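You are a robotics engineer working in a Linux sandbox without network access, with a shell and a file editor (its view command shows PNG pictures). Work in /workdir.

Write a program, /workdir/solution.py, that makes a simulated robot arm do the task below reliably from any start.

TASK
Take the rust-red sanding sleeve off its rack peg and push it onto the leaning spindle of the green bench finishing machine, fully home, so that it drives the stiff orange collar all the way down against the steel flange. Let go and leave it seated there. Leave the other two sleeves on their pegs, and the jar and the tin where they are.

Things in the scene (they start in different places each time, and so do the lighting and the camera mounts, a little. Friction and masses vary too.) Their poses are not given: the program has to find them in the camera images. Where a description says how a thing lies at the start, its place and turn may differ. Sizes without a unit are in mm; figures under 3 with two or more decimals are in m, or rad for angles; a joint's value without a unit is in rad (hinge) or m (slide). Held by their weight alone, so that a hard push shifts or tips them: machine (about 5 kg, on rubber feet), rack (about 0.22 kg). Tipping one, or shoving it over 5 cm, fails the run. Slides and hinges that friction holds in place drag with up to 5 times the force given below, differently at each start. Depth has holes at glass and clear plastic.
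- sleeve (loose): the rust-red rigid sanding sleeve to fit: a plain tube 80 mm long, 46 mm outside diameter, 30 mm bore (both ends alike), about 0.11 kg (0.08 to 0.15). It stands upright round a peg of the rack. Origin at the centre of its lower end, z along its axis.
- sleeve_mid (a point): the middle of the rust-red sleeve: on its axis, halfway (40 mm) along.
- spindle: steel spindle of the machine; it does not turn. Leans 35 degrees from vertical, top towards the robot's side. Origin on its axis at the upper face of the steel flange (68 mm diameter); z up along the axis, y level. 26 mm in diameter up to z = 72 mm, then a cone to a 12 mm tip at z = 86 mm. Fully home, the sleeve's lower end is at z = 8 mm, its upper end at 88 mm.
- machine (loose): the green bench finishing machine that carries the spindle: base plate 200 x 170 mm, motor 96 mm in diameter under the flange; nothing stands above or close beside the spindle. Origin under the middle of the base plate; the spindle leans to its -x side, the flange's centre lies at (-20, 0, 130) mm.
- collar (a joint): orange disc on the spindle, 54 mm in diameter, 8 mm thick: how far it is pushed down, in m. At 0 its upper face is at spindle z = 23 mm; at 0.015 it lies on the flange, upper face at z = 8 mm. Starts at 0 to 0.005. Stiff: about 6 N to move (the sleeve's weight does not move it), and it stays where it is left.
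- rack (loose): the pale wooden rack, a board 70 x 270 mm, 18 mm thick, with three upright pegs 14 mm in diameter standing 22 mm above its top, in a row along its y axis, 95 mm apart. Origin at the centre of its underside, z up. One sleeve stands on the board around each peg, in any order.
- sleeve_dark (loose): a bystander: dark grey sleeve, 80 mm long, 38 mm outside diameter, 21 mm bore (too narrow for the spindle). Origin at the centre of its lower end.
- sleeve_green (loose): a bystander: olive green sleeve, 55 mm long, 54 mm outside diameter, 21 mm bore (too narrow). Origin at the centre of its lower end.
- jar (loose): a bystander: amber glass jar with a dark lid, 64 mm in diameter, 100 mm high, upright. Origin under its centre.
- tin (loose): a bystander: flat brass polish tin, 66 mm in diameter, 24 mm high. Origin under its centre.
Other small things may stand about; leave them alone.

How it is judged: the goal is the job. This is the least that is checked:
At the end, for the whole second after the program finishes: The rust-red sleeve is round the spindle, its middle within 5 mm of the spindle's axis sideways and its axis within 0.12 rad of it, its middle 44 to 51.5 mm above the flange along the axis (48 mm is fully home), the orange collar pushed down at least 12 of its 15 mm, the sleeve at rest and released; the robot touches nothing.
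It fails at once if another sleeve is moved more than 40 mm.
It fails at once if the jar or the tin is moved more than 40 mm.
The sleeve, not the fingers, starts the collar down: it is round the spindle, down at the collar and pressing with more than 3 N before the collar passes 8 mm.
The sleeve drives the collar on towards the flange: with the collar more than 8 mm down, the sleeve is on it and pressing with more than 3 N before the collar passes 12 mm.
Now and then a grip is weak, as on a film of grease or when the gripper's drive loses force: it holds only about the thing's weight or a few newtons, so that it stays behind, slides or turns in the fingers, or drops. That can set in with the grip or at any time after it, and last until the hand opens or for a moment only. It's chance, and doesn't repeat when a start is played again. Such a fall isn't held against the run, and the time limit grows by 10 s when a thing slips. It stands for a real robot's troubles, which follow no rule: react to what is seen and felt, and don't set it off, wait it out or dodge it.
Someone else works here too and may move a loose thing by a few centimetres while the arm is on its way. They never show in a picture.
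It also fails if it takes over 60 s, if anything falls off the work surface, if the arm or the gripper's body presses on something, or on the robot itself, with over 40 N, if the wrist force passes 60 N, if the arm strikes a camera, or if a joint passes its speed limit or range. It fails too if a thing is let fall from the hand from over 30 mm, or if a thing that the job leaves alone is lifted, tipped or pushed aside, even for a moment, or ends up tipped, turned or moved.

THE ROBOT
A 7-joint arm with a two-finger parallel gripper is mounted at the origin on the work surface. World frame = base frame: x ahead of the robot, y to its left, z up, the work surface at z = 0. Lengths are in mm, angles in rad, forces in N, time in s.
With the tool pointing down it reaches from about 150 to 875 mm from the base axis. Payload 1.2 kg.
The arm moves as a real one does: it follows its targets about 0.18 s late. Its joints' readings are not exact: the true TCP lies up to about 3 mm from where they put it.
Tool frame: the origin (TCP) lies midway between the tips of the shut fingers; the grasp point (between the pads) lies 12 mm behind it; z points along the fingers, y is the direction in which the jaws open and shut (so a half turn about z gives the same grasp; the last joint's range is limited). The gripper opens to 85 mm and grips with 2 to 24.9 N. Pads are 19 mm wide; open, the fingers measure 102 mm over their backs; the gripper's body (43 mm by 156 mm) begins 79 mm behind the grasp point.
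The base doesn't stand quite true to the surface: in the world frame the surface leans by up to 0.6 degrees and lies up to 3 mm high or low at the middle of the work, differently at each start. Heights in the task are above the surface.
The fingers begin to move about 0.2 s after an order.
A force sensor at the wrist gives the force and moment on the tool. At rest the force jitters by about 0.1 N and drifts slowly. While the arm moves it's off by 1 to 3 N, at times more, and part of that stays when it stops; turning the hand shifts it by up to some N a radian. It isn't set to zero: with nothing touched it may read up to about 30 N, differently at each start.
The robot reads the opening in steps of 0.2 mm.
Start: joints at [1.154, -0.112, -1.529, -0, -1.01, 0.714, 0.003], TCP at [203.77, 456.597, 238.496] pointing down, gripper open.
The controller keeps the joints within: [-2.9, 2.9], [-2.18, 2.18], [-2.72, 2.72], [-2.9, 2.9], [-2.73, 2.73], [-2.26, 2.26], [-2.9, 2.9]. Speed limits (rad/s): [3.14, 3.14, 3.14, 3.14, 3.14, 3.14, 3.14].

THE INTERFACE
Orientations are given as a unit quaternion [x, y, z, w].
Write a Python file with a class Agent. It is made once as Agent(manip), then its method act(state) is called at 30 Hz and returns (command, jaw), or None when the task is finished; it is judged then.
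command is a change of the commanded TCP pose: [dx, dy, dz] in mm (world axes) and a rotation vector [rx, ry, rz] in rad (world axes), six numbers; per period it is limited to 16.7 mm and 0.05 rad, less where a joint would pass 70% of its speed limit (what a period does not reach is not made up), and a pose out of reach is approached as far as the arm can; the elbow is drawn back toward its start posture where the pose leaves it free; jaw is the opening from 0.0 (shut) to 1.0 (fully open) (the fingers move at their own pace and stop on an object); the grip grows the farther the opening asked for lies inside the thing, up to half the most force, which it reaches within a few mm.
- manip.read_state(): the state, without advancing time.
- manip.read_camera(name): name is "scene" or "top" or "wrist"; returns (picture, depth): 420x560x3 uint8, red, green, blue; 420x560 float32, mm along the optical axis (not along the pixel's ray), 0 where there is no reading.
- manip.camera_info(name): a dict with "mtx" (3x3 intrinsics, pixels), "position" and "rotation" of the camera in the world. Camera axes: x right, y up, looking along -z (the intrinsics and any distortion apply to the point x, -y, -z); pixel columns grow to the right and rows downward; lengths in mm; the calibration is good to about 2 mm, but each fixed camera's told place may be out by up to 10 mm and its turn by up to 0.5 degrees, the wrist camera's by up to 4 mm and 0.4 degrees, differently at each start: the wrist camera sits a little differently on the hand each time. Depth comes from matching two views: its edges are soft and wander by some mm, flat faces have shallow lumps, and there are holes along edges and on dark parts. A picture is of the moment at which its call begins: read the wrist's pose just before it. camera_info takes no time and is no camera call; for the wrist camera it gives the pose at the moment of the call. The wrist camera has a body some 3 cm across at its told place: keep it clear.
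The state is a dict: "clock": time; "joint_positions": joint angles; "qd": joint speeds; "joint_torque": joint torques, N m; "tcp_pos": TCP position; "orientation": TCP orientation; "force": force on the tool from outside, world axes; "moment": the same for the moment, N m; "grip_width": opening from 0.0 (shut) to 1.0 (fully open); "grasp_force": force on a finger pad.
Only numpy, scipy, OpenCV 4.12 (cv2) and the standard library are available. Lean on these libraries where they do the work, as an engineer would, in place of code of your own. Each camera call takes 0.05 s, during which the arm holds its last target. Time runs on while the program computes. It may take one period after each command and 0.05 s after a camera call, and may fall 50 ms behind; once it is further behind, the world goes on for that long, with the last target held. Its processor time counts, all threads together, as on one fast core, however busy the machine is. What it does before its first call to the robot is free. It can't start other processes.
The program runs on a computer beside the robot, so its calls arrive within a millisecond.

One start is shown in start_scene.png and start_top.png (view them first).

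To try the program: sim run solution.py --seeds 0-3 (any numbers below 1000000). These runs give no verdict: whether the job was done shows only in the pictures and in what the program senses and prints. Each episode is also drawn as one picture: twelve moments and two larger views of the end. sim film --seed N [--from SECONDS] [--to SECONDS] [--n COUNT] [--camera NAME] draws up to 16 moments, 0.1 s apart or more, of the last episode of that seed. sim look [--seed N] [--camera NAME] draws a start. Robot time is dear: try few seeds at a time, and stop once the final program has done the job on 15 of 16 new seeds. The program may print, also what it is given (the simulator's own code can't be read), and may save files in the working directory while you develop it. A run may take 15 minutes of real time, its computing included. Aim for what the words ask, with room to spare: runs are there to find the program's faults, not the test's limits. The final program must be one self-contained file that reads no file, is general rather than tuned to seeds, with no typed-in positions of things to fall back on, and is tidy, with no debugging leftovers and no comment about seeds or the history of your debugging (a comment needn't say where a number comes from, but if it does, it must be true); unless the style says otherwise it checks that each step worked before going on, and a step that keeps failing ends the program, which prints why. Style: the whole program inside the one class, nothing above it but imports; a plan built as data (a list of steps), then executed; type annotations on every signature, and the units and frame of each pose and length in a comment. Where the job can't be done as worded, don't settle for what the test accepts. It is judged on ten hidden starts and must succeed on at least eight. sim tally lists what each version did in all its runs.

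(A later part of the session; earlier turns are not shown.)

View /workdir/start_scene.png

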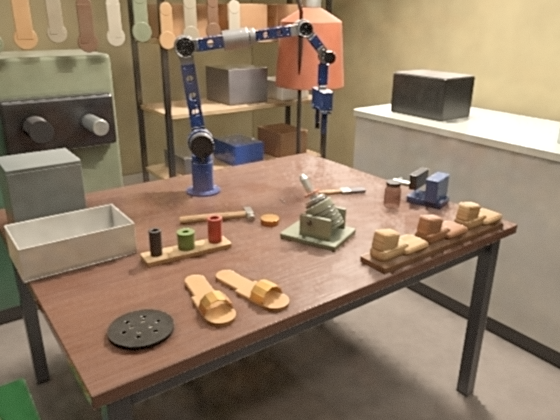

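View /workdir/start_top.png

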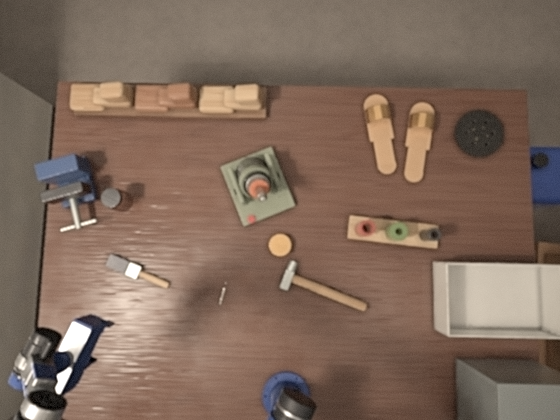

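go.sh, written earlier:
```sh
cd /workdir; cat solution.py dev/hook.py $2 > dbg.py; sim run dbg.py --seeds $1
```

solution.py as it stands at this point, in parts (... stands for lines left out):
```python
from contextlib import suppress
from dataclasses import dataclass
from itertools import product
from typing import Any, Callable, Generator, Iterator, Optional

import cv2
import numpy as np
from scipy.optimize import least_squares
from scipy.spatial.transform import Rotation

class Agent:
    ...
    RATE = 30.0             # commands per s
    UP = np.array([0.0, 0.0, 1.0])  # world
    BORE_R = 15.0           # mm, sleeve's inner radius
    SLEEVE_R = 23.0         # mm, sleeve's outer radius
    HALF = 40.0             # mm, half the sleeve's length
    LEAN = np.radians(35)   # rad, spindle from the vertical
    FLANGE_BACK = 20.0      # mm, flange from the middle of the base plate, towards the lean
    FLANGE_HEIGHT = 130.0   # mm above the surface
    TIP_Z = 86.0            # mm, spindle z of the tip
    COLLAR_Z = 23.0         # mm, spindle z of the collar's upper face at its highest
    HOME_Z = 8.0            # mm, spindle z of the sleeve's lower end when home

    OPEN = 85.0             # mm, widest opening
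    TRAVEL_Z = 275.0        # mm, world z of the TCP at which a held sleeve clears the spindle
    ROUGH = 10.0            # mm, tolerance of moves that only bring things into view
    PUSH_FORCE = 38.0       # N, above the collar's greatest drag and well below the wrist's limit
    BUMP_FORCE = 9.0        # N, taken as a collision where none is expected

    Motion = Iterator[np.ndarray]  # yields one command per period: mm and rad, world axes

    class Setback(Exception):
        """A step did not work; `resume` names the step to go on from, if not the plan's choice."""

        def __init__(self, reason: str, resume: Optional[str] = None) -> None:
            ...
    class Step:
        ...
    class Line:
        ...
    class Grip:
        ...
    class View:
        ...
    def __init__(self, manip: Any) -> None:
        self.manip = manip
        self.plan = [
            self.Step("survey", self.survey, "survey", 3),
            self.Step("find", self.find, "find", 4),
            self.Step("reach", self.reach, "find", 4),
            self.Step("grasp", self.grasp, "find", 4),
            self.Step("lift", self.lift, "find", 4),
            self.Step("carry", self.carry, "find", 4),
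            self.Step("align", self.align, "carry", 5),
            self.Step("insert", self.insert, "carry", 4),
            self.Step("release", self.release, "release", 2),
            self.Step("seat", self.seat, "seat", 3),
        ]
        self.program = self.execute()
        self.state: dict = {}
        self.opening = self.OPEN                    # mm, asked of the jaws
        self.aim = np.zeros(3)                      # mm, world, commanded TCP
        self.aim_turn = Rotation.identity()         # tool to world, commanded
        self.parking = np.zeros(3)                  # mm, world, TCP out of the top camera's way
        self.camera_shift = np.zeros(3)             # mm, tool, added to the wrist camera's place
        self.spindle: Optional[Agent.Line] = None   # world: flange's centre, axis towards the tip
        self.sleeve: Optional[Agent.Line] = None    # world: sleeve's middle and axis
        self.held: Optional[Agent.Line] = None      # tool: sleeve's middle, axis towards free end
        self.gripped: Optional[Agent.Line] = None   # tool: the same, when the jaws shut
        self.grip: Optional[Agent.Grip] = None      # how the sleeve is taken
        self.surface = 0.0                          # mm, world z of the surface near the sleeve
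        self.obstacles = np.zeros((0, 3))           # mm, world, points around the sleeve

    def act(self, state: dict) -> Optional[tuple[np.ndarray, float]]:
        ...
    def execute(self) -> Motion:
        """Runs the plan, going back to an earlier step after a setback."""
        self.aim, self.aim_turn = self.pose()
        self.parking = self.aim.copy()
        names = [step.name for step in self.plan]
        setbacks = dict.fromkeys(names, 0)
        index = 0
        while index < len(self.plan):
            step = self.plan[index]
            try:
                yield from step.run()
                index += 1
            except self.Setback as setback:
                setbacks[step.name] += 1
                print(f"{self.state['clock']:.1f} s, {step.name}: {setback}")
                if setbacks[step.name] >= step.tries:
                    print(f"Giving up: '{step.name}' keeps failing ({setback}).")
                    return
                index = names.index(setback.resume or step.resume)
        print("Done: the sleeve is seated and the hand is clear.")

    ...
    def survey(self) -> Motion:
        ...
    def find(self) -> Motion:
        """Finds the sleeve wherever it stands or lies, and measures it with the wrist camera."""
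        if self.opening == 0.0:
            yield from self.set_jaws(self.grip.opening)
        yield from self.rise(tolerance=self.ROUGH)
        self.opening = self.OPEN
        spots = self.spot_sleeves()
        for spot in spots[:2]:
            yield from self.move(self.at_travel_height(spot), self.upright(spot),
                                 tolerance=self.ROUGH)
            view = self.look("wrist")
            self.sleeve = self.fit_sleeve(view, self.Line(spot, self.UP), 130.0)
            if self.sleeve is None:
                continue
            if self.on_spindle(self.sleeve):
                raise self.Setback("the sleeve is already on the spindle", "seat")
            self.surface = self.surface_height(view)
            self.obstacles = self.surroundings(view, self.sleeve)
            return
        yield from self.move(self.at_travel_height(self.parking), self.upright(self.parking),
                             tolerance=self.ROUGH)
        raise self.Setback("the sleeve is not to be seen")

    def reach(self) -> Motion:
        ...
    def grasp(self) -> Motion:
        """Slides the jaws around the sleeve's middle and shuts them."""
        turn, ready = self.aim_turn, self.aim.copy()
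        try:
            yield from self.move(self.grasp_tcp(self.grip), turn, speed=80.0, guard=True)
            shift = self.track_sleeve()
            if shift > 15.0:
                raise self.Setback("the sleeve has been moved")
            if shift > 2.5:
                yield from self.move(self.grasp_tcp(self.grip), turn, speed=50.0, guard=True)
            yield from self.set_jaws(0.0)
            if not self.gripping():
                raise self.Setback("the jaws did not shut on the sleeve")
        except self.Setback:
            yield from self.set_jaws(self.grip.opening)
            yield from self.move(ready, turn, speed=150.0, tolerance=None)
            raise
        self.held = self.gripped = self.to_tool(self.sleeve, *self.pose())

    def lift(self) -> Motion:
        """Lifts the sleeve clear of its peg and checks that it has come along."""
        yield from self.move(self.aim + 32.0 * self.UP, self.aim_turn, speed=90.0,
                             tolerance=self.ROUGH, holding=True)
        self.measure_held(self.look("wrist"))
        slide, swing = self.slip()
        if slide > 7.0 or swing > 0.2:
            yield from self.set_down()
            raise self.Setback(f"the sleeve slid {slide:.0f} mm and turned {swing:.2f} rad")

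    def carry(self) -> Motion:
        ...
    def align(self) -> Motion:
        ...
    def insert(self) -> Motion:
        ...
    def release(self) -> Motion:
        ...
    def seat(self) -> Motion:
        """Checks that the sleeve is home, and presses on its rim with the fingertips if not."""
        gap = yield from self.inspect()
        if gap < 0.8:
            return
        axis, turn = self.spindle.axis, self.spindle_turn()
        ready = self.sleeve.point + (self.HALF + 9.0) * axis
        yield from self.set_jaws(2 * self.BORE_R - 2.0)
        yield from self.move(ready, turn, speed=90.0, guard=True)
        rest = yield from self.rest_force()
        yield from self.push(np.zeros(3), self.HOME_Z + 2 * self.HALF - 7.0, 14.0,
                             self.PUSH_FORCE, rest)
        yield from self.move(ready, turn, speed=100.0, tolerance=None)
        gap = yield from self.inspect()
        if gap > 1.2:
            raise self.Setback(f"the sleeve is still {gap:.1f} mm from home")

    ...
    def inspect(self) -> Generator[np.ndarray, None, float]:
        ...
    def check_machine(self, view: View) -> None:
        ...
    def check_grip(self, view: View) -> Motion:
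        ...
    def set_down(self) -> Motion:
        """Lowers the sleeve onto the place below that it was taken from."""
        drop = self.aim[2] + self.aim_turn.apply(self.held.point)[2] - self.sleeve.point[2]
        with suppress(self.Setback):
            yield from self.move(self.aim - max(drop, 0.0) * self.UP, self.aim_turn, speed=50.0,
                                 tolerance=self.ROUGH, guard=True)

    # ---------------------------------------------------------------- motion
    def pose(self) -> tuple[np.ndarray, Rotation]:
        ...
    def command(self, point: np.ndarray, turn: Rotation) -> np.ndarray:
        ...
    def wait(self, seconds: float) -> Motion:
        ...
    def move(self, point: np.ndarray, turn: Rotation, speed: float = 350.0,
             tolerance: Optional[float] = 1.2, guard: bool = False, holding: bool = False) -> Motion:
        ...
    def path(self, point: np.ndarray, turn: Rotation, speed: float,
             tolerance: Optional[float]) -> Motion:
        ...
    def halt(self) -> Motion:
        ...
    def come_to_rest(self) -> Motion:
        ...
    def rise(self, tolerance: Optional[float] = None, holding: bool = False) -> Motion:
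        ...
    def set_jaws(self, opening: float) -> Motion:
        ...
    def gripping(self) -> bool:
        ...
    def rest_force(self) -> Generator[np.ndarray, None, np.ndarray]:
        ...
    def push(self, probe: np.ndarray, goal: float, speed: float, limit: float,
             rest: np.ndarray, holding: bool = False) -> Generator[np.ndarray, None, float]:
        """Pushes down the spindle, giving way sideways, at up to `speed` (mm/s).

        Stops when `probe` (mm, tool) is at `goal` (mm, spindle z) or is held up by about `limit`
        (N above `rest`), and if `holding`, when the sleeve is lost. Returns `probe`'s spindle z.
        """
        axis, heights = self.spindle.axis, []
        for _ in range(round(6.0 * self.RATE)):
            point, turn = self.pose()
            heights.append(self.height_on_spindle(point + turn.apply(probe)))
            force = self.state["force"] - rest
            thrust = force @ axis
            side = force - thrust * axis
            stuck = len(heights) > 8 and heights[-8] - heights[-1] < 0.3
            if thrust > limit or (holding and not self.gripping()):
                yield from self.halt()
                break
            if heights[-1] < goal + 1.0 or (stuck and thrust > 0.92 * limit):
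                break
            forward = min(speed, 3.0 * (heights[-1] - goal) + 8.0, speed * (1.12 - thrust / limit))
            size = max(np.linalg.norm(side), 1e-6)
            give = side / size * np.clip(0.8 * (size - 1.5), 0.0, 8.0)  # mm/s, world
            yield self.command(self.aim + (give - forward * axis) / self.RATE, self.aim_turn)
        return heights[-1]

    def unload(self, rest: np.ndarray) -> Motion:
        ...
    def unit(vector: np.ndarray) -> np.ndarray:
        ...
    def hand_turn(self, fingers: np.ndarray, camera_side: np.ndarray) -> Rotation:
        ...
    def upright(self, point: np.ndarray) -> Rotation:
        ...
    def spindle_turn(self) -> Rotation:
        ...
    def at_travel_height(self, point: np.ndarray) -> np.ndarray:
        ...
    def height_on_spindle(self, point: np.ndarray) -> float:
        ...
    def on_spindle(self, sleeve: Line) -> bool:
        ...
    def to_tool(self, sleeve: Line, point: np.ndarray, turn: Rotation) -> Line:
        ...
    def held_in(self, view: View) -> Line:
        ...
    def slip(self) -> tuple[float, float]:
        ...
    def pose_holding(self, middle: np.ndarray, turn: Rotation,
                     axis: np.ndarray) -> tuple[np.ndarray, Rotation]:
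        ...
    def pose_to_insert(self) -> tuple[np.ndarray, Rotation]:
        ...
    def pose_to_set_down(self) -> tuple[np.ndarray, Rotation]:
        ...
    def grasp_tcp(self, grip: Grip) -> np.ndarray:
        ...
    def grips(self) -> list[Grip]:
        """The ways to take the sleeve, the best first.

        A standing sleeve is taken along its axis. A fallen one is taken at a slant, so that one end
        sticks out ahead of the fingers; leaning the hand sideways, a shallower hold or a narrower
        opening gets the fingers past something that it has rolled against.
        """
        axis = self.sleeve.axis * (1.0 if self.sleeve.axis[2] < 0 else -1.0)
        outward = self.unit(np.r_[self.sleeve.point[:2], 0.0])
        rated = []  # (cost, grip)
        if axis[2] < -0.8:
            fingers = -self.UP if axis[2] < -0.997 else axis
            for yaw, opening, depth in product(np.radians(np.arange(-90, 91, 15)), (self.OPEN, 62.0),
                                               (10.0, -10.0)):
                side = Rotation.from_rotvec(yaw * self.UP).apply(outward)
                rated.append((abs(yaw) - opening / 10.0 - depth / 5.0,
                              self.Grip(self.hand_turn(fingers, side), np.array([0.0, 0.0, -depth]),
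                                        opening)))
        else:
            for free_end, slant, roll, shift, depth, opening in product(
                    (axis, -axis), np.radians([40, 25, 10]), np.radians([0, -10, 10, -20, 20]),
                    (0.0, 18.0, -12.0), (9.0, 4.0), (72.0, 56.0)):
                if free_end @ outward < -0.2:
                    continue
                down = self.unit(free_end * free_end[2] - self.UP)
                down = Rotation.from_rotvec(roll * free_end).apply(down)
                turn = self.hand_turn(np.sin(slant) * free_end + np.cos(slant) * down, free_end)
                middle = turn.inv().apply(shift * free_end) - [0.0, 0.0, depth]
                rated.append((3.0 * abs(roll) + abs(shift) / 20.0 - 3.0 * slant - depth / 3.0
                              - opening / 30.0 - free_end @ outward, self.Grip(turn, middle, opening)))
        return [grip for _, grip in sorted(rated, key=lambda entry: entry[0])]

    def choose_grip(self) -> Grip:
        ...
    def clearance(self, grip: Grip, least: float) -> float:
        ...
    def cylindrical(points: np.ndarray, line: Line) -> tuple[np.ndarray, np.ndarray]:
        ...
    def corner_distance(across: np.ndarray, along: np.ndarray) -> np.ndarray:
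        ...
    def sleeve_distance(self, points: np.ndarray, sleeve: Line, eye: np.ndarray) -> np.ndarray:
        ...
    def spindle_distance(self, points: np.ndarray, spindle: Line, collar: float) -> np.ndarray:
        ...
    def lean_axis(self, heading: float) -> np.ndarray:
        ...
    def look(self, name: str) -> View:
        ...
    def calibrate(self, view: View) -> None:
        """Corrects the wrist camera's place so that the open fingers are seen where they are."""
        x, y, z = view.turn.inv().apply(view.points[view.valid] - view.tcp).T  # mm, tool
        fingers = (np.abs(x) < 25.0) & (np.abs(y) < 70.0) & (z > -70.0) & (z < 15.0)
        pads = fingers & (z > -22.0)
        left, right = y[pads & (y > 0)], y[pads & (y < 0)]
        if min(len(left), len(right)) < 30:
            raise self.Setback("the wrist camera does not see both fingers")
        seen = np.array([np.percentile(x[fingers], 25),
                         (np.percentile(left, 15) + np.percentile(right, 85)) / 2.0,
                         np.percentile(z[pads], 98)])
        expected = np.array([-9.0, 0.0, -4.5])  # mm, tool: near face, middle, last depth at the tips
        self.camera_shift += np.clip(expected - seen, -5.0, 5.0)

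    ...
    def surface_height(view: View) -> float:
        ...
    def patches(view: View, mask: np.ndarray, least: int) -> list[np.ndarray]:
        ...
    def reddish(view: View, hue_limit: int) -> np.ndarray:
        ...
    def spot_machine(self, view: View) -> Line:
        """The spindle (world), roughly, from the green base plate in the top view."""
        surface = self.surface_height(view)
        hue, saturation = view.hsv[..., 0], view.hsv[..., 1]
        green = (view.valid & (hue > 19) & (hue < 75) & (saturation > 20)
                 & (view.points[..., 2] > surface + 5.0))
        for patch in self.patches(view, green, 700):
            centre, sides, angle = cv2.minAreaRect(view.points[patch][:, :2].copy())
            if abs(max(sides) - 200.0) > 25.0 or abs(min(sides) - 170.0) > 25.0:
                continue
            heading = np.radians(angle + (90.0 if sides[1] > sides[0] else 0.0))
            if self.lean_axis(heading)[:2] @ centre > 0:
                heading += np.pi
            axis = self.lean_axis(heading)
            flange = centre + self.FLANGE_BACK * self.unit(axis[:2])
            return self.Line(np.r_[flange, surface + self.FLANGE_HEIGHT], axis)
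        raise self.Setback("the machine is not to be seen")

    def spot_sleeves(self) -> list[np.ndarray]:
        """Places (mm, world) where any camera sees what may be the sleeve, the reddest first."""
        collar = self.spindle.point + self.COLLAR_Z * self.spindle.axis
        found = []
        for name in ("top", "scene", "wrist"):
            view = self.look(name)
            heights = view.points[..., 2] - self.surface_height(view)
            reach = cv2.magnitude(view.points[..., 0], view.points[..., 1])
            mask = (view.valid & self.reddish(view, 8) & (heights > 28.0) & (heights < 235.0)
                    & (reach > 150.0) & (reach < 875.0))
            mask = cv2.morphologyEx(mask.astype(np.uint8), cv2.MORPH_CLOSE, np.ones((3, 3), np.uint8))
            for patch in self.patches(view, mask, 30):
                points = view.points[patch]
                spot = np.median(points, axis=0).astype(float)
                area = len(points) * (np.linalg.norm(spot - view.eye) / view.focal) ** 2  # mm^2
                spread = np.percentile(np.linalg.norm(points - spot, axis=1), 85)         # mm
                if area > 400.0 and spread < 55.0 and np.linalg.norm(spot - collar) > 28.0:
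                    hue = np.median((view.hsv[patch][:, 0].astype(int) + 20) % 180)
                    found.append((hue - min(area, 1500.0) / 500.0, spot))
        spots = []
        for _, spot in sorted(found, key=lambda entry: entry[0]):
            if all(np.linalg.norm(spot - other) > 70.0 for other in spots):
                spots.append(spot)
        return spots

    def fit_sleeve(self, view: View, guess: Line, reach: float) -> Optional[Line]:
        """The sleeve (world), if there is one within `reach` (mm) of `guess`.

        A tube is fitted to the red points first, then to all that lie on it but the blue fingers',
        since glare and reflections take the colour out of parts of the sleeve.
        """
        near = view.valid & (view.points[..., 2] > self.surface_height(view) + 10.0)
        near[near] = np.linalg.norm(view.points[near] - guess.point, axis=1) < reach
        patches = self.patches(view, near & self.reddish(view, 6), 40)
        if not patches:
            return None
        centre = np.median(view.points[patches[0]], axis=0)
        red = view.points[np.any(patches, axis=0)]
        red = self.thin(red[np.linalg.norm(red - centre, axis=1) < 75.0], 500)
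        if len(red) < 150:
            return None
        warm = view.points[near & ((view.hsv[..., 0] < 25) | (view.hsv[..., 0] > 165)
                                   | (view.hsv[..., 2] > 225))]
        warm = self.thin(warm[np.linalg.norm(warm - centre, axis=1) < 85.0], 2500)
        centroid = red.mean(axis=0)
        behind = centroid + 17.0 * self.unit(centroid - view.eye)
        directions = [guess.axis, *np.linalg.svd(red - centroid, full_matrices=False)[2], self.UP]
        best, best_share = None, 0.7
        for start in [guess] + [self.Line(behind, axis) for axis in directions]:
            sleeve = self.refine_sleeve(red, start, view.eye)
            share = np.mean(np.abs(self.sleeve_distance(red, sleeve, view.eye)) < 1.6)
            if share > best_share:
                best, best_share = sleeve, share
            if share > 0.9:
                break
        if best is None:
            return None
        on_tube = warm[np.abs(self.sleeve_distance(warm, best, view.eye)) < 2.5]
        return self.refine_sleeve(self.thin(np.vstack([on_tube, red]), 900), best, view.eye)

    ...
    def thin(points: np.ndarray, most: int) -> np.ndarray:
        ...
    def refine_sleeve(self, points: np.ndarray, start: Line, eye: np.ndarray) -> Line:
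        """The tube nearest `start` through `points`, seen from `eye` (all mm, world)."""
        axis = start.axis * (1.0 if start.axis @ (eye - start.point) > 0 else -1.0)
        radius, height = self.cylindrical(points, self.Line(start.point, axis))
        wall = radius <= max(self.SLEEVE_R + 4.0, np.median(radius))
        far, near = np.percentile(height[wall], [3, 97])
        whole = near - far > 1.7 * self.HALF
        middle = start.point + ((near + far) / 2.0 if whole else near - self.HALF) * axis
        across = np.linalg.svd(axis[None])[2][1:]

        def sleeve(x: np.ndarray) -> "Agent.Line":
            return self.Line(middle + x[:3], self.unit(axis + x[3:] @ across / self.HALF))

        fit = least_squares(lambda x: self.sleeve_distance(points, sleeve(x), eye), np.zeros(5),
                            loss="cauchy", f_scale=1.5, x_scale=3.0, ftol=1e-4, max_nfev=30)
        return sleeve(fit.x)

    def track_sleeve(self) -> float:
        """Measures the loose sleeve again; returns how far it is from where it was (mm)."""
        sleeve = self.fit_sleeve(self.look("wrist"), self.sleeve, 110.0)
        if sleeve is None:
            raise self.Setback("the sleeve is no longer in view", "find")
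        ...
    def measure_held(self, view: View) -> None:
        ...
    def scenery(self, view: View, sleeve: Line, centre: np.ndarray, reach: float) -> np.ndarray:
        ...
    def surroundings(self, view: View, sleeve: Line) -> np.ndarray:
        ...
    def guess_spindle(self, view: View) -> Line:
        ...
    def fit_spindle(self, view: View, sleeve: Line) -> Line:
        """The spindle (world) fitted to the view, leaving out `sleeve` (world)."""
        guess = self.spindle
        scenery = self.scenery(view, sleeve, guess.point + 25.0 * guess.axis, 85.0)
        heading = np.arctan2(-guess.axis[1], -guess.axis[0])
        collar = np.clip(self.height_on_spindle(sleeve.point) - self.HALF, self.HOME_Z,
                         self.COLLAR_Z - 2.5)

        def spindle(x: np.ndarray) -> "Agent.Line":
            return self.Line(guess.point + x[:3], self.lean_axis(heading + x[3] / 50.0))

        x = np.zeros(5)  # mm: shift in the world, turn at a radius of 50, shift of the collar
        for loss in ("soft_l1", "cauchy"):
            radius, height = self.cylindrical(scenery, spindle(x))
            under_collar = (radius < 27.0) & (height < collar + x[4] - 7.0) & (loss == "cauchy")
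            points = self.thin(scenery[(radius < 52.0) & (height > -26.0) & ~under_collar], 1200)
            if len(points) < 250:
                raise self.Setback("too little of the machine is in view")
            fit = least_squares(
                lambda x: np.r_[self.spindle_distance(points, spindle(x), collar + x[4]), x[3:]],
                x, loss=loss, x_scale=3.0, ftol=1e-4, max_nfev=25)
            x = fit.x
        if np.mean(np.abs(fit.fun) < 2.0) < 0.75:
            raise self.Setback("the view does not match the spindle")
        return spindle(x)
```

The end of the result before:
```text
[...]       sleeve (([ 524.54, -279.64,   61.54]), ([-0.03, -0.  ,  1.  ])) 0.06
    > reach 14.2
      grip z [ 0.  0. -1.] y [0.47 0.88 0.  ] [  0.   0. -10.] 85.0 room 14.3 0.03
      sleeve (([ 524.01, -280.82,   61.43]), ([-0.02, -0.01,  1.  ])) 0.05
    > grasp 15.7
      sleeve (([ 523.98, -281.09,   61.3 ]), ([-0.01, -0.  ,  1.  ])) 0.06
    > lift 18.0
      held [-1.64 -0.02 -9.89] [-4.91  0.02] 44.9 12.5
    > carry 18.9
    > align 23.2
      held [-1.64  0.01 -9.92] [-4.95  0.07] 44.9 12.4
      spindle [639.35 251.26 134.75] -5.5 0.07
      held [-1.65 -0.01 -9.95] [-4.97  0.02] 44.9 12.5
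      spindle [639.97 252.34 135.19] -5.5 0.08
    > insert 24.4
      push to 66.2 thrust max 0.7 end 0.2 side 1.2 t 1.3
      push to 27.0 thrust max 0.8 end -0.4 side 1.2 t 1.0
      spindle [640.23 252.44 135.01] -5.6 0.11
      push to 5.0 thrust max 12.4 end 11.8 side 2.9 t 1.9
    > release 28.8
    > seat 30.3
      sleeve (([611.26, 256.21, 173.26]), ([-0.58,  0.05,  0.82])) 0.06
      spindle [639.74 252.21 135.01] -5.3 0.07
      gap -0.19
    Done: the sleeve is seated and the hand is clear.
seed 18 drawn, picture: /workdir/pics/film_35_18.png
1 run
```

```bash
cd /workdir; python3 - <<'E'
exec(open('dev/ed.py').read())
rep("if area > 400.0 and spread < 55.0 and np.linalg.norm(spot - collar) > 28.0:","if (area > 400.0 and 14.0 < spread < 55.0\n                        and np.linalg.norm(spot - collar) > 28.0):")
rep("found.append((hue - min(area, 1500.0) / 500.0, spot))","found.append((hue - min(area, 2000.0) / 400.0, spot))")
s=s.replace("key=lambda entry: entry[0]","key=itemgetter(0)")
rep("from typing","from operator import itemgetter\nfrom typing")
rep('''        near = view.valid & (view.points[..., 2] > self.surface_height(view) + 10.0)
''','''        surface = self.surface_height(view)
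        near = view.valid & (view.points[..., 2] > surface + 10.0)
''')
rep("        if len(red) < 150:","        if len(red) < 150 or np.ptp(red, axis=0).max() < 2 * self.BORE_R:")
rep('''            share = np.mean(np.abs(self.sleeve_distance(red, sleeve, view.eye)) < 1.6)
''','''            if sleeve.point[2] < surface + self.BORE_R:
                continue
            share = np.mean(np.abs(self.sleeve_distance(red, sleeve, view.eye)) < 1.6)
''')
rep('''        fit = least_squares(lambda x: self.sleeve_distance(points, sleeve(x), eye), np.zeros(5),
                            loss="cauchy", f_scale=1.5, x_scale=3.0, ftol=1e-4, max_nfev=30)
        return sleeve(fit.x)''','''        def misses(x: np.ndarray) -> np.ndarray:
            return self.sleeve_distance(points, sleeve(x), eye)

        x = np.zeros(5)  # mm: shift of the middle in the world, sideways shift of the end
        return sleeve(least_squares(misses, x, loss="cauchy", f_scale=1.5, x_scale=3.0, ftol=1e-4,
                                    max_nfev=30).x)''')
rep('''        x = np.zeros(5)  # mm: shift in the world, turn''','''        def misses(x: np.ndarray, points: np.ndarray) -> np.ndarray:
            return np.r_[self.spindle_distance(points, spindle(x), collar + x[4]), x[3:]]

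        x = np.zeros(5)  # mm: shift in the world, turn''')
rep('''            fit = least_squares(
                lambda x: np.r_[self.spindle_distance(points, spindle(x), collar + x[4]), x[3:]],
                x, loss=loss, x_scale=3.0, ftol=1e-4, max_nfev=25)
''','''            fit = least_squares(misses, x, args=(points,), loss=loss, x_scale=3.0, ftol=1e-4,
                                max_nfev=25)
''')
rep("(saturation > 20)\n                 & (view","(saturation > 20) & (saturation < 100)\n                 & (view")
rep('''        for patch in self.patches(view, green, 700):''','''        green = cv2.morphologyEx(green.astype(np.uint8), cv2.MORPH_OPEN, np.ones((2, 2), np.uint8))
        for patch in self.patches(view, green, 700):''')
rep('''                raise self.Setback("the jaws did not shut on the sleeve")
''','''                raise self.Setback("the jaws did not shut on the sleeve")
            if self.state["grasp_force"] < self.FIRM_GRIP:
                raise self.Setback(f"the grip is only {self.state['grasp_force']:.1f} N", "reach")
''')
rep("    BUMP_FORCE =","    FIRM_GRIP = 7.0         # N on a pad; a sound grip gives about 12\n    BUMP_FORCE =")
rep('''            raise self.Setback(f"the sleeve slid {slide:.0f} mm and turned {swing:.2f} rad")''','''            raise self.Setback(f"the sleeve slid {slide:.0f} mm and turned {swing:.2f} rad", "reach")''')
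rep('''        """Lowers the sleeve onto the place below that it was taken from."""''','''        """Lowers the sleeve onto the place below that it was taken from, and lets go."""''')
rep('''                                 tolerance=self.ROUGH, guard=True)
''','''                                 tolerance=self.ROUGH, guard=True)
        yield from self.set_jaws(self.grip.opening)
''')
rep('''        yield from self.push(np.zeros(3), self.HOME_Z + 2 * self.HALF - 7.0, 14.0,
                             self.PUSH_FORCE, rest)
''','''        limit = self.PUSH_FORCE + 4.0 * self.setbacks["seat"]  # N, a little more on each new try
        yield from self.push(np.zeros(3), self.HOME_Z + 2 * self.HALF - 7.0, 14.0, limit, rest)
''')
rep("        setbacks = dict.fromkeys(names, 0)\n","")
rep("                setbacks[step.name] += 1","                self.setbacks[step.name] += 1")
rep("if setbacks[step.name] >=","if self.setbacks[step.name] >=")
rep("        self.program = self.execute()\n","        self.setbacks = {step.name: 0 for step in self.plan}\n        self.program = self.execute()\n")
rep("range(round(6.0 * self.RATE))","range(round(7.0 * self.RATE))")
save()
E
cat > dev/S.py <<'E'
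_B=Agent
class Agent(_B):
    def __init__(s,m):
        super().__init__(m); s.plan=s.plan[:1]+[s.Step('x',s.x,'x',1)]; s.setbacks['x']=0
    def look(s,n): return _A.look(s,n)
    def x(s):
        print('  mach',s.spindle.point.round(),np.degrees(np.arctan2(-s.spindle.axis[1],-s.spindle.axis[0])).round())
        s.spot_sleeves()
        yield np.zeros(6)
E
rm dev/v_* dev/r_*; bash dev/go.sh 100-129 dev/S.py | grep -E "^seed.*(ran|stop)|mach|spots|survey:|shift|Error" | paste -s | sed 's/seed/\nseed/g' | tr -s ' \t'
```

```text

seed 100: ran (1.68 s)	 shift [-2.21 1.37 0.56]	 mach [536. 231. 129.] -8.0	 spots [[631.0, -316.0, 72.0]] 0.12	
seed 101: ran (1.68 s)	 shift [-0.98 2.18 1.71]	 mach [541. 191. 125.] 14.0	 spots [[578.0, -419.0, 64.0]] 0.15	
seed 102: ran (1.68 s)	 shift [ 2.12 1.12 -2.53]	 mach [559. 273. 128.] 2.0	 spots [[620.0, -237.0, 74.0]] 0.12	
seed 103: ran (1.68 s)	 shift [-1.38 3.51 0.3 ]	 mach [516. 133. 120.] 24.0	 spots [[471.0, -283.0, 56.0]] 0.12	
seed 104: ran (1.68 s)	 shift [-1.47 0.61 1.84]	 mach [582. 164. 127.] -4.0	 spots [[608.0, -112.0, 58.0]] 0.12	
seed 105: ran (1.68 s)	 shift [1.02 5. 0.84]	 mach [526. 329. 131.] 9.0	 spots [[463.0, -178.0, 77.0]] 0.14	
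seed 106: ran (1.68 s)	 shift [0.63 2.16 1.83]	 mach [536. 206. 123.] 8.0	 spots [[511.0, -120.0, 70.0]] 0.12	
seed 107: ran (1.68 s)	 shift [ 0.27 2.81 -1. ]	 mach [531. 132. 131.] 18.0	 spots [[487.0, -206.0, 57.0]] 0.13	
seed 108: ran (1.68 s)	 shift [-2.4 1.33 -1.56]	 mach [631. 145. 134.] 4.0	 spots [[412.0, -160.0, 71.0]] 0.12	
seed 109: ran (1.68 s)	 shift [1.38 5. 0.88]	 mach [599. 148. 136.] 3.0	 spots [[568.0, -436.0, 74.0]] 0.13	
seed 110: ran (1.68 s)	 shift [-1.79 1.71 2.28]	 mach [569. 272. 127.] 10.0	 spots [[506.0, -367.0, 52.0]] 0.15	
seed 111: ran (1.68 s)	 shift [-0.81 2.49 0.7 ]	 mach [527. 203. 131.] 15.0	 spots [[475.0, -216.0, 65.0]] 0.13	
seed 112: ran (1.68 s)	 shift [0.9 3.99 1.47]	 mach [529. 242. 130.] -8.0	 spots [[464.0, -360.0, 77.0]] 0.16	
seed 113: ran (1.68 s)	 shift [ 3.44 2.1 -0.2 ]	 mach [644. 102. 131.] 14.0	 spots [[485.0, -81.0, 67.0]] 0.13	
seed 114: ran (1.68 s)	 shift [-0.75 1.71 -0.93]	 mach [596. 206. 132.] 18.0	 spots [[508.0, -305.0, 77.0]] 0.13	
seed 115: ran (1.68 s)	 shift [ 1.73 1.61 -3.6 ]	 mach [492. 115. 129.] 22.0	 spots [[627.0, -197.0, 61.0]] 0.13	
seed 116: ran (1.68 s)	 shift [ 3.58 -0.36 -0.05]	 mach [589. 165. 131.] 27.0	 spots [[526.0, -384.0, 62.0]] 0.15	
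seed 117: ran (1.68 s)	 shift [ 1.69 1.85 -2.79]	 mach [588. 94. 131.] 4.0	 spots [[458.0, -320.0, 69.0]] 0.2	
seed 118: ran (1.68 s)	 shift [ 0.89 0.47 -1.42]	 mach [542. 224. 132.] -1.0	 spots [[455.0, -283.0, 55.0]] 0.14	
seed 119: ran (1.68 s)	 shift [-3.62 2.73 1.39]	 mach [614. 247. 133.] -4.0	 spots [[524.0, -288.0, 77.0]] 0.12	
seed 120: ran (1.68 s)	 shift [ 0.81 -0.19 0.19]	 mach [645. -5. 126.] 16.0	 spots [[583.0, -328.0, 61.0]] 0.16	
seed 121: ran (1.68 s)	 shift [2.72 4.02 1.64]	 mach [515. 91. 130.] 13.0	 spots [[559.0, -72.0, 64.0]] 0.17	
seed 122: ran (1.68 s)	 shift [-0.8 2.29 -0.93]	 mach [604. 152. 130.] -1.0	 spots [[498.0, -229.0, 58.0]] 0.13	
seed 123: ran (1.68 s)	 shift [-0.26 1.25 2.05]	 mach [684. 116. 134.] -1.0	 spots [[466.0, -289.0, 74.0]] 0.14	
seed 124: ran (1.68 s)	 shift [-2.47 2.02 -1.26]	 mach [575. 133. 133.] 19.0	 spots [[635.0, -119.0, 70.0]] 0.13	
seed 125: ran (1.68 s)	 shift [0.67 3.06 0.53]	 mach [574. 119. 135.] -1.0	 spots [[520.0, -267.0, 57.0]] 0.14	
seed 126: ran (1.68 s)	 shift [-0.34 0.28 0.98]	 mach [574. 322. 128.] 28.0	 spots [[516.0, -140.0, 71.0]] 0.16	
seed 127: ran (1.68 s)	 shift [-0.72 0.49 -1.07]	 mach [541. 148. 136.] 25.0	 spots [[446.0, -182.0, 71.0]] 0.12	
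seed 128: ran (1.68 s)	 shift [3.26 3.78 0.74]	 mach [550. 88. 133.] 7.0	 spots [[493.0, -277.0, 59.0]] 0.12	
seed 129: ran (1.68 s)	 shift [-1.06 0.09 -0.86]	 mach [601. 54. 138.] 24.0	 spots [[507.0, -413.0, 60.0]] 0.13
```

```bash
cd /workdir; sed -i 's/np.clip(expected - seen, -5.0, 5.0)/np.clip(expected - seen, -7.0, 7.0)/' solution.py; sed -n 1,480p solution.py; awk 'length>100{print FILENAME": "FNR" "length}' solution.py
```

```text
from contextlib import suppress
from dataclasses import dataclass
from itertools import product
from operator import itemgetter
from typing import Any, Callable, Generator, Iterator, Optional

import cv2
import numpy as np
from scipy.optimize import least_squares
from scipy.spatial.transform import Rotation


class Agent:
    """Takes the rust-red sleeve off its rack and pushes it home on the leaning spindle.

    Lengths are in mm, angles in rad, forces in N and times in s. Frames:
      world    the robot's base frame, z up
      tool     origin at the TCP, z along the fingers, y across the jaws, camera on the -x side
      spindle  z along the spindle, from the upper face of the flange
    """

    RATE = 30.0             # commands per s
    UP = np.array([0.0, 0.0, 1.0])  # world

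    BORE_R = 15.0           # mm, sleeve's inner radius
    SLEEVE_R = 23.0         # mm, sleeve's outer radius
    HALF = 40.0             # mm, half the sleeve's length
    LEAN = np.radians(35)   # rad, spindle from the vertical
    FLANGE_BACK = 20.0      # mm, flange from the middle of the base plate, towards the lean
    FLANGE_HEIGHT = 130.0   # mm above the surface
    TIP_Z = 86.0            # mm, spindle z of the tip
    COLLAR_Z = 23.0         # mm, spindle z of the collar's upper face at its highest
    HOME_Z = 8.0            # mm, spindle z of the sleeve's lower end when home

    OPEN = 85.0             # mm, widest opening
    TRAVEL_Z = 275.0        # mm, world z of the TCP at which a held sleeve clears the spindle
    ROUGH = 10.0            # mm, tolerance of moves that only bring things into view
    PUSH_FORCE = 38.0       # N, above the collar's greatest drag and well below the wrist's limit
    FIRM_GRIP = 7.0         # N on a pad; a sound grip gives about 12
    BUMP_FORCE = 9.0        # N, taken as a collision where none is expected

    Motion = Iterator[np.ndarray]  # yields one command per period: mm and rad, world axes

    class Setback(Exception):
        """A step did not work; `resume` names the step to go on from, if not the plan's choice."""

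        def __init__(self, reason: str, resume: Optional[str] = None) -> None:
            super().__init__(reason)
            self.resume = resume

    @dataclass
    class Step:
        name: str
        run: Callable[[], Iterator[np.ndarray]]
        resume: str         # step to go on from after a setback
        tries: int          # setbacks of this step at which the program gives up

    @dataclass
    class Line:
        point: np.ndarray   # mm, in the frame that its user names
        axis: np.ndarray    # unit vector, same frame

    @dataclass
    class Grip:
        turn: Rotation      # tool to world
        middle: np.ndarray  # mm, tool, where the sleeve's middle comes to lie
        opening: float      # mm, of the jaws on the way in

    @dataclass
    class View:
        points: np.ndarray  # mm, world, one per pixel
        hsv: np.ndarray
        valid: np.ndarray   # pixels with a depth, away from depth edges
        eye: np.ndarray     # mm, world, the camera
        focal: float        # pixels
        tcp: np.ndarray     # mm, world, when the picture was taken
        turn: Rotation      # tool to world, when the picture was taken

    # ------------------------------------------------------------------ plan

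    def __init__(self, manip: Any) -> None:
        self.manip = manip
        self.plan = [
            self.Step("survey", self.survey, "survey", 3),
            self.Step("find", self.find, "find", 4),
            self.Step("reach", self.reach, "find", 4),
            self.Step("grasp", self.grasp, "find", 4),
            self.Step("lift", self.lift, "find", 4),
            self.Step("carry", self.carry, "find", 4),
            self.Step("align", self.align, "carry", 5),
            self.Step("insert", self.insert, "carry", 4),
            self.Step("release", self.release, "release", 2),
            self.Step("seat", self.seat, "seat", 3),
        ]
        self.setbacks = {step.name: 0 for step in self.plan}
        self.program = self.execute()
        self.state: dict = {}
        self.opening = self.OPEN                    # mm, asked of the jaws
        self.aim = np.zeros(3)                      # mm, world, commanded TCP
        self.aim_turn = Rotation.identity()         # tool to world, commanded
        self.parking = np.zeros(3)                  # mm, world, TCP out of the top camera's way
        self.camera_shift = np.zeros(3)             # mm, tool, added to the wrist camera's place
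        self.spindle: Optional[Agent.Line] = None   # world: flange's centre, axis towards the tip
        self.sleeve: Optional[Agent.Line] = None    # world: sleeve's middle and axis
        self.held: Optional[Agent.Line] = None      # tool: sleeve's middle, axis towards free end
        self.gripped: Optional[Agent.Line] = None   # tool: the same, when the jaws shut
        self.grip: Optional[Agent.Grip] = None      # how the sleeve is taken
        self.surface = 0.0                          # mm, world z of the surface near the sleeve
        self.obstacles = np.zeros((0, 3))           # mm, world, points around the sleeve

    def act(self, state: dict) -> Optional[tuple[np.ndarray, float]]:
        self.state = state
        command = next(self.program, None)
        return None if command is None else (command, self.opening / self.OPEN)

    def execute(self) -> Motion:
        """Runs the plan, going back to an earlier step after a setback."""
        self.aim, self.aim_turn = self.pose()
        self.parking = self.aim.copy()
        names = [step.name for step in self.plan]
        index = 0
        while index < len(self.plan):
            step = self.plan[index]
            try:
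                yield from step.run()
                index += 1
            except self.Setback as setback:
                self.setbacks[step.name] += 1
                print(f"{self.state['clock']:.1f} s, {step.name}: {setback}")
                if self.setbacks[step.name] >= step.tries:
                    print(f"Giving up: '{step.name}' keeps failing ({setback}).")
                    return
                index = names.index(setback.resume or step.resume)
        print("Done: the sleeve is seated and the hand is clear.")

    # ----------------------------------------------------------------- steps

    def survey(self) -> Motion:
        """Calibrates the wrist camera on the fingers and finds the machine from above."""
        yield from self.wait(0.1)
        self.calibrate(self.look("wrist"))
        self.spindle = self.spot_machine(self.look("top"))

    def find(self) -> Motion:
        """Finds the sleeve wherever it stands or lies, and measures it with the wrist camera."""
        if self.opening == 0.0:
            yield from self.set_jaws(self.grip.opening)
        yield from self.rise(tolerance=self.ROUGH)
        self.opening = self.OPEN
        spots = self.spot_sleeves()
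        for spot in spots[:2]:
            yield from self.move(self.at_travel_height(spot), self.upright(spot),
                                 tolerance=self.ROUGH)
            view = self.look("wrist")
            self.sleeve = self.fit_sleeve(view, self.Line(spot, self.UP), 130.0)
            if self.sleeve is None:
                continue
            if self.on_spindle(self.sleeve):
                raise self.Setback("the sleeve is already on the spindle", "seat")
            self.surface = self.surface_height(view)
            self.obstacles = self.surroundings(view, self.sleeve)
            return
        yield from self.move(self.at_travel_height(self.parking), self.upright(self.parking),
                             tolerance=self.ROUGH)
        raise self.Setback("the sleeve is not to be seen")

    def reach(self) -> Motion:
        """Brings the open jaws in front of the sleeve and checks that it is still there."""
        self.grip = self.choose_grip()
        self.opening, turn = self.grip.opening, self.grip.turn
        ready = self.grasp_tcp(self.grip) - turn.apply([0.0, 0.0, 68.0])
        if (turn * self.aim_turn.inv()).magnitude() > 0.4:
            yield from self.move(np.r_[ready[:2], max(self.aim[2], ready[2])], turn, tolerance=None)
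        yield from self.move(ready, turn, speed=250.0)
        if self.track_sleeve() > 10.0:
            raise self.Setback("the sleeve has been moved")

    def grasp(self) -> Motion:
        """Slides the jaws around the sleeve's middle and shuts them."""
        turn, ready = self.aim_turn, self.aim.copy()
        try:
            yield from self.move(self.grasp_tcp(self.grip), turn, speed=80.0, guard=True)
            shift = self.track_sleeve()
            if shift > 15.0:
                raise self.Setback("the sleeve has been moved")
            if shift > 2.5:
                yield from self.move(self.grasp_tcp(self.grip), turn, speed=50.0, guard=True)
            yield from self.set_jaws(0.0)
            if not self.gripping():
                raise self.Setback("the jaws did not shut on the sleeve")
            if self.state["grasp_force"] < self.FIRM_GRIP:
                raise self.Setback(f"the grip is only {self.state['grasp_force']:.1f} N", "reach")
        except self.Setback:
            yield from self.set_jaws(self.grip.opening)
            yield from self.move(ready, turn, speed=150.0, tolerance=None)
            raise
        self.held = self.gripped = self.to_tool(self.sleeve, *self.pose())

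    def lift(self) -> Motion:
        """Lifts the sleeve clear of its peg and checks that it has come along."""
        yield from self.move(self.aim + 32.0 * self.UP, self.aim_turn, speed=90.0,
                             tolerance=self.ROUGH, holding=True)
        self.measure_held(self.look("wrist"))
        slide, swing = self.slip()
        if slide > 7.0 or swing > 0.2:
            yield from self.set_down()
            raise self.Setback(f"the sleeve slid {slide:.0f} mm and turned {swing:.2f} rad", "reach")

    def carry(self) -> Motion:
        """Carries the sleeve to where the camera sees both it and the spindle."""
        yield from self.rise(holding=True)
        turn, axis = self.spindle_turn(), self.spindle.axis
        aside = 38.0 + 70.0 * max(-self.held.axis[0], 0.0)  # mm; a slanted sleeve hides more
        point = self.spindle.point + turn.apply([aside, 0.0, 0.0])
        point += axis * (self.spindle.point[2] + 138.0 - point[2]) / axis[2]
        yield from self.move(point, turn, tolerance=self.ROUGH, holding=True)

    def align(self) -> Motion:
        """Measures sleeve and spindle in one picture and lines them up just off the tip."""
        view = self.look("wrist")
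        yield from self.check_grip(view)
        self.spindle = self.guess_spindle(view)
        self.spindle = self.fit_spindle(view, self.held_in(view))
        for _ in range(2):
            point, turn = self.pose_to_insert()
            yield from self.move(point, turn, speed=140.0, guard=True, holding=True)
            view = self.look("wrist")
            yield from self.check_grip(view)
            self.check_machine(view)
            new_point, new_turn = self.pose_to_insert()
            if (np.linalg.norm(new_point - point) < 2.5
                    and (new_turn * turn.inv()).magnitude() < 0.035):
                return
        raise self.Setback("the sleeve keeps shifting in the fingers")

    def insert(self) -> Motion:
        """Slides the sleeve down the spindle and drives the collar as far as the grip allows."""
        start, rest = self.aim.copy(), (yield from self.rest_force())
        end = self.held.point + self.HALF * self.held.axis  # mm, tool, the sleeve's free end
        lead = end @ self.held.axis - 10.0 * abs(self.held.axis[0])  # mm, of it over the fingertips
        lowest = max(self.HOME_Z - 4.0, self.COLLAR_Z + 3.0 - lead)  # keeps them off the collar
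        try:
            for goal, speed in ((self.TIP_Z - 20.0, 32.0), (self.COLLAR_Z + 4.0, 45.0)):
                reached = yield from self.push(end, goal, speed, 12.0, rest, holding=True)
                if reached > goal + 8.0:
                    raise self.Setback(f"the sleeve stopped {reached:.0f} mm above the flange")
            self.check_machine(self.look("wrist"))
        except self.Setback:
            if self.gripping():
                yield from self.move(start, self.aim_turn, speed=100.0, tolerance=self.ROUGH)
            if not self.gripping():
                raise self.Setback("the sleeve slid out of the fingers", "release") from None
            raise
        yield from self.push(end, lowest, 14.0, self.PUSH_FORCE, rest, holding=True)
        yield from self.unload(rest)

    def release(self) -> Motion:
        """Opens the jaws and draws them back past the sleeve's upper end."""
        yield from self.set_jaws(self.OPEN)
        if self.state["grip_width"] * self.OPEN < 2 * self.SLEEVE_R + 15.0:
            raise self.Setback("the jaws did not open")
        way = max(self.TIP_Z + 45.0 - self.height_on_spindle(self.aim), 0.0)
        yield from self.move(self.aim + way * self.spindle.axis, self.aim_turn, speed=180.0,
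                             tolerance=None)

    def seat(self) -> Motion:
        """Checks that the sleeve is home, and presses on its rim with the fingertips if not."""
        gap = yield from self.inspect()
        if gap < 0.8:
            return
        axis, turn = self.spindle.axis, self.spindle_turn()
        ready = self.sleeve.point + (self.HALF + 9.0) * axis
        yield from self.set_jaws(2 * self.BORE_R - 2.0)
        yield from self.move(ready, turn, speed=90.0, guard=True)
        rest = yield from self.rest_force()
        limit = self.PUSH_FORCE + 4.0 * self.setbacks["seat"]  # N, a little more on each new try
        yield from self.push(np.zeros(3), self.HOME_Z + 2 * self.HALF - 7.0, 14.0, limit, rest)
        yield from self.move(ready, turn, speed=100.0, tolerance=None)
        gap = yield from self.inspect()
        if gap > 1.2:
            raise self.Setback(f"the sleeve is still {gap:.1f} mm from home")

    # ------------------------------------------------------- parts of steps

    def inspect(self) -> Generator[np.ndarray, None, float]:
        """Looks at the released sleeve; returns how far it is from home (mm, along the spindle)."""
        self.opening = self.OPEN
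        point = self.spindle.point + (self.TIP_Z + 50.0) * self.spindle.axis
        yield from self.move(point, self.spindle_turn(), speed=180.0, tolerance=self.ROUGH)
        view = self.look("wrist")
        home = self.Line(self.spindle.point + (self.HOME_Z + self.HALF) * self.spindle.axis,
                         self.spindle.axis)
        self.sleeve = self.fit_sleeve(view, home, 90.0)
        if self.sleeve is None or not self.on_spindle(self.sleeve):
            raise self.Setback("the sleeve is not on the spindle", "find")
        self.spindle = self.fit_spindle(view, self.sleeve)
        return self.height_on_spindle(self.sleeve.point) - self.HOME_Z - self.HALF

    def check_machine(self, view: View) -> None:
        """Checks that the machine still stands where it was measured."""
        if np.linalg.norm(self.fit_spindle(view, self.held_in(view)).point - self.spindle.point) > 5.0:
            raise self.Setback("the machine has been moved")

    def check_grip(self, view: View) -> Motion:
        """Measures the held sleeve; takes it back for a new grip if it has turned too far to aim."""
        self.measure_held(view)
        swing = self.slip()[1]
        if swing > 0.35:
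            yield from self.rise(holding=True)
            point, turn = self.pose_to_set_down()
            yield from self.move(self.at_travel_height(point), turn, tolerance=self.ROUGH,
                                 holding=True)
            for height in (45.0, 32.0):
                self.measure_held(self.look("wrist"))
                point, turn = self.pose_to_set_down()
                yield from self.move(point + height * self.UP, turn, speed=250.0, holding=True)
            yield from self.set_down()
            raise self.Setback(f"the sleeve turned {swing:.2f} rad in the fingers", "find")

    def set_down(self) -> Motion:
        """Lowers the sleeve onto the place below that it was taken from, and lets go."""
        drop = self.aim[2] + self.aim_turn.apply(self.held.point)[2] - self.sleeve.point[2]
        with suppress(self.Setback):
            yield from self.move(self.aim - max(drop, 0.0) * self.UP, self.aim_turn, speed=50.0,
                                 tolerance=self.ROUGH, guard=True)
        yield from self.set_jaws(self.grip.opening)

    # ---------------------------------------------------------------- motion

    def pose(self) -> tuple[np.ndarray, Rotation]:
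        """The measured TCP (mm, world) and turn (tool to world)."""
        return np.array(self.state["tcp_pos"], float), Rotation.from_quat(self.state["orientation"])

    def command(self, point: np.ndarray, turn: Rotation) -> np.ndarray:
        """The command that takes the commanded pose to `point` (mm, world) and `turn`."""
        change = np.r_[point - self.aim, (turn * self.aim_turn.inv()).as_rotvec()]
        self.aim, self.aim_turn = point, turn
        return change

    def wait(self, seconds: float) -> Motion:
        for _ in range(round(seconds * self.RATE)):
            yield np.zeros(6)

    def move(self, point: np.ndarray, turn: Rotation, speed: float = 350.0,
             tolerance: Optional[float] = 1.2, guard: bool = False, holding: bool = False) -> Motion:
        """Moves the TCP straight to `point` (mm, world), peaking at `speed` (mm/s).

        Ends at rest within about `tolerance` (mm), or without waiting for the arm if that is None.
        `guard` stops at a collision, and `holding` if the sleeve is lost.
        """
        force = np.array(self.state["force"])
        for command in self.path(point, turn, speed, tolerance):
            yield command
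            if holding and not self.gripping():
                raise self.Setback("the sleeve has dropped", "find")
            if guard and np.linalg.norm(self.state["force"] - force) > self.BUMP_FORCE:
                yield from self.halt()
                raise self.Setback("the hand ran into something")

    def path(self, point: np.ndarray, turn: Rotation, speed: float,
             tolerance: Optional[float]) -> Motion:
        """The commands of `move`."""
        for attempt in range(1, 5):
            start, start_turn = self.aim, self.aim_turn
            swing = (turn * start_turn.inv()).as_rotvec()
            distance, angle = np.linalg.norm(point - start), np.linalg.norm(swing)
            seconds = max(1.5 * distance / speed, np.sqrt(distance / 250.0), 1.5 * angle / 1.1)
            count = max(int(np.ceil(seconds * self.RATE)), 1)
            for time in np.arange(1, count + 1) / count:
                share = time * time * (3.0 - 2.0 * time)
                yield self.command(start + share * (point - start),
                                   Rotation.from_rotvec(share * swing) * start_turn)
            if tolerance is None:
                return
            yield from self.come_to_rest()
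            reached, reached_turn = self.pose()
            miss, twist = np.linalg.norm(reached - point), (reached_turn * turn.inv()).magnitude()
            if max(miss, 150.0 * twist) < tolerance * attempt:
                return
            self.aim, self.aim_turn = reached, reached_turn
        raise self.Setback(f"the arm stays {miss:.0f} mm and {twist:.2f} rad short of its goal")

    def halt(self) -> Motion:
        """Takes back at once the lead that the commanded TCP has over the arm."""
        start, point = self.aim, self.pose()[0]
        count = int(np.linalg.norm(point - start) / 8.0) + 1
        for share in np.arange(1, count + 1) / count:
            yield self.command(start + share * (point - start), self.aim_turn)

    def come_to_rest(self) -> Motion:
        """Waits out the arm's lag, until the TCP is still."""
        yield from self.wait(0.3)
        for _ in range(15):
            before = self.pose()[0]
            yield np.zeros(6)
            if np.linalg.norm(self.pose()[0] - before) < 0.15:
                return

    def rise(self, tolerance: Optional[float] = None, holding: bool = False) -> Motion:
        """Goes straight up to the height at which the hand may travel."""
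        if self.aim[2] < self.TRAVEL_Z - 20.0:
            yield from self.move(self.at_travel_height(self.aim), self.aim_turn, speed=280.0,
                                 tolerance=tolerance, holding=holding)

    def set_jaws(self, opening: float) -> Motion:
        """Asks for `opening` (mm) and waits until the fingers stop."""
        self.opening = opening
        yield from self.wait(0.3)
        for _ in range(15):
            before = self.state["grip_width"]
            yield from self.wait(0.07)
            if abs(self.state["grip_width"] - before) * self.OPEN < 0.5:
                return

    def gripping(self) -> bool:
        """Whether the shut jaws stand about a sleeve's width apart."""
        return abs(self.state["grip_width"] * self.OPEN - 2 * self.SLEEVE_R) < 7.0

    def rest_force(self) -> Generator[np.ndarray, None, np.ndarray]:
        """The wrist sensor's reading with nothing touched (N, world axes)."""
        readings = []
        for _ in range(4):
            yield np.zeros(6)
            readings.append(self.state["force"])
        return np.mean(readings, axis=0)

    def push(self, probe: np.ndarray, goal: float, speed: float, limit: float,
             rest: np.ndarray, holding: bool = False) -> Generator[np.ndarray, None, float]:
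        """Pushes down the spindle, giving way sideways, at up to `speed` (mm/s).

        Stops when `probe` (mm, tool) is at `goal` (mm, spindle z) or is held up by about `limit`
        (N above `rest`), and if `holding`, when the sleeve is lost. Returns `probe`'s spindle z.
        """
        axis, heights = self.spindle.axis, []
        for _ in range(round(7.0 * self.RATE)):
            point, turn = self.pose()
            heights.append(self.height_on_spindle(point + turn.apply(probe)))
            force = self.state["force"] - rest
            thrust = force @ axis
            side = force - thrust * axis
            stuck = len(heights) > 8 and heights[-8] - heights[-1] < 0.3
            if thrust > limit or (holding and not self.gripping()):
                yield from self.halt()
                break
            if heights[-1] < goal + 1.0 or (stuck and thrust > 0.92 * limit):
                break
            forward = min(speed, 3.0 * (heights[-1] - goal) + 8.0, speed * (1.12 - thrust / limit))
            size = max(np.linalg.norm(side), 1e-6)
            give = side / size * np.clip(0.8 * (size - 1.5), 0.0, 8.0)  # mm/s, world
            yield self.command(self.aim + (give - forward * axis) / self.RATE, self.aim_turn)
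        return heights[-1]

    def unload(self, rest: np.ndarray) -> Motion:
        """Eases back along the spindle until the hand no longer presses."""
        for _ in range(30):
            if (self.state["force"] - rest) @ self.spindle.axis < 12.0:
                return
            yield self.command(self.aim + 15.0 / self.RATE * self.spindle.axis, self.aim_turn)

    # -------------------------------------------------------------- geometry

    @staticmethod
    def unit(vector: np.ndarray) -> np.ndarray:
        return vector / np.linalg.norm(vector)

    def hand_turn(self, fingers: np.ndarray, camera_side: np.ndarray) -> Rotation:
        """The turn with the fingers along `fingers` and the camera towards `camera_side` (world)."""
        x = self.unit(fingers * (camera_side @ fingers) - camera_side)
        return Rotation.from_matrix(np.c_[x, np.cross(fingers, x), fingers])

    def upright(self, point: np.ndarray) -> Rotation:
        """Fingers down over `point` (mm, world) with the last joint in mid range."""
        return self.hand_turn(-self.UP, point)

    def spindle_turn(self) -> Rotation:
        """Fingers down the spindle with the camera on top."""
        return self.hand_turn(-self.spindle.axis, self.UP)

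    def at_travel_height(self, point: np.ndarray) -> np.ndarray:
        return np.r_[point[:2], self.TRAVEL_Z]
solution.py: 207 101
solution.py: 301 103
solution.py: 305 101
solution.py: 345 101
solution.py: 467 101
solution.py: 493 102
solution.py: 500 102
solution.py: 539 101
solution.py: 556 103
solution.py: 664 101
solution.py: 718 102
solution.py: 775 104
solution.py: 832 101
```

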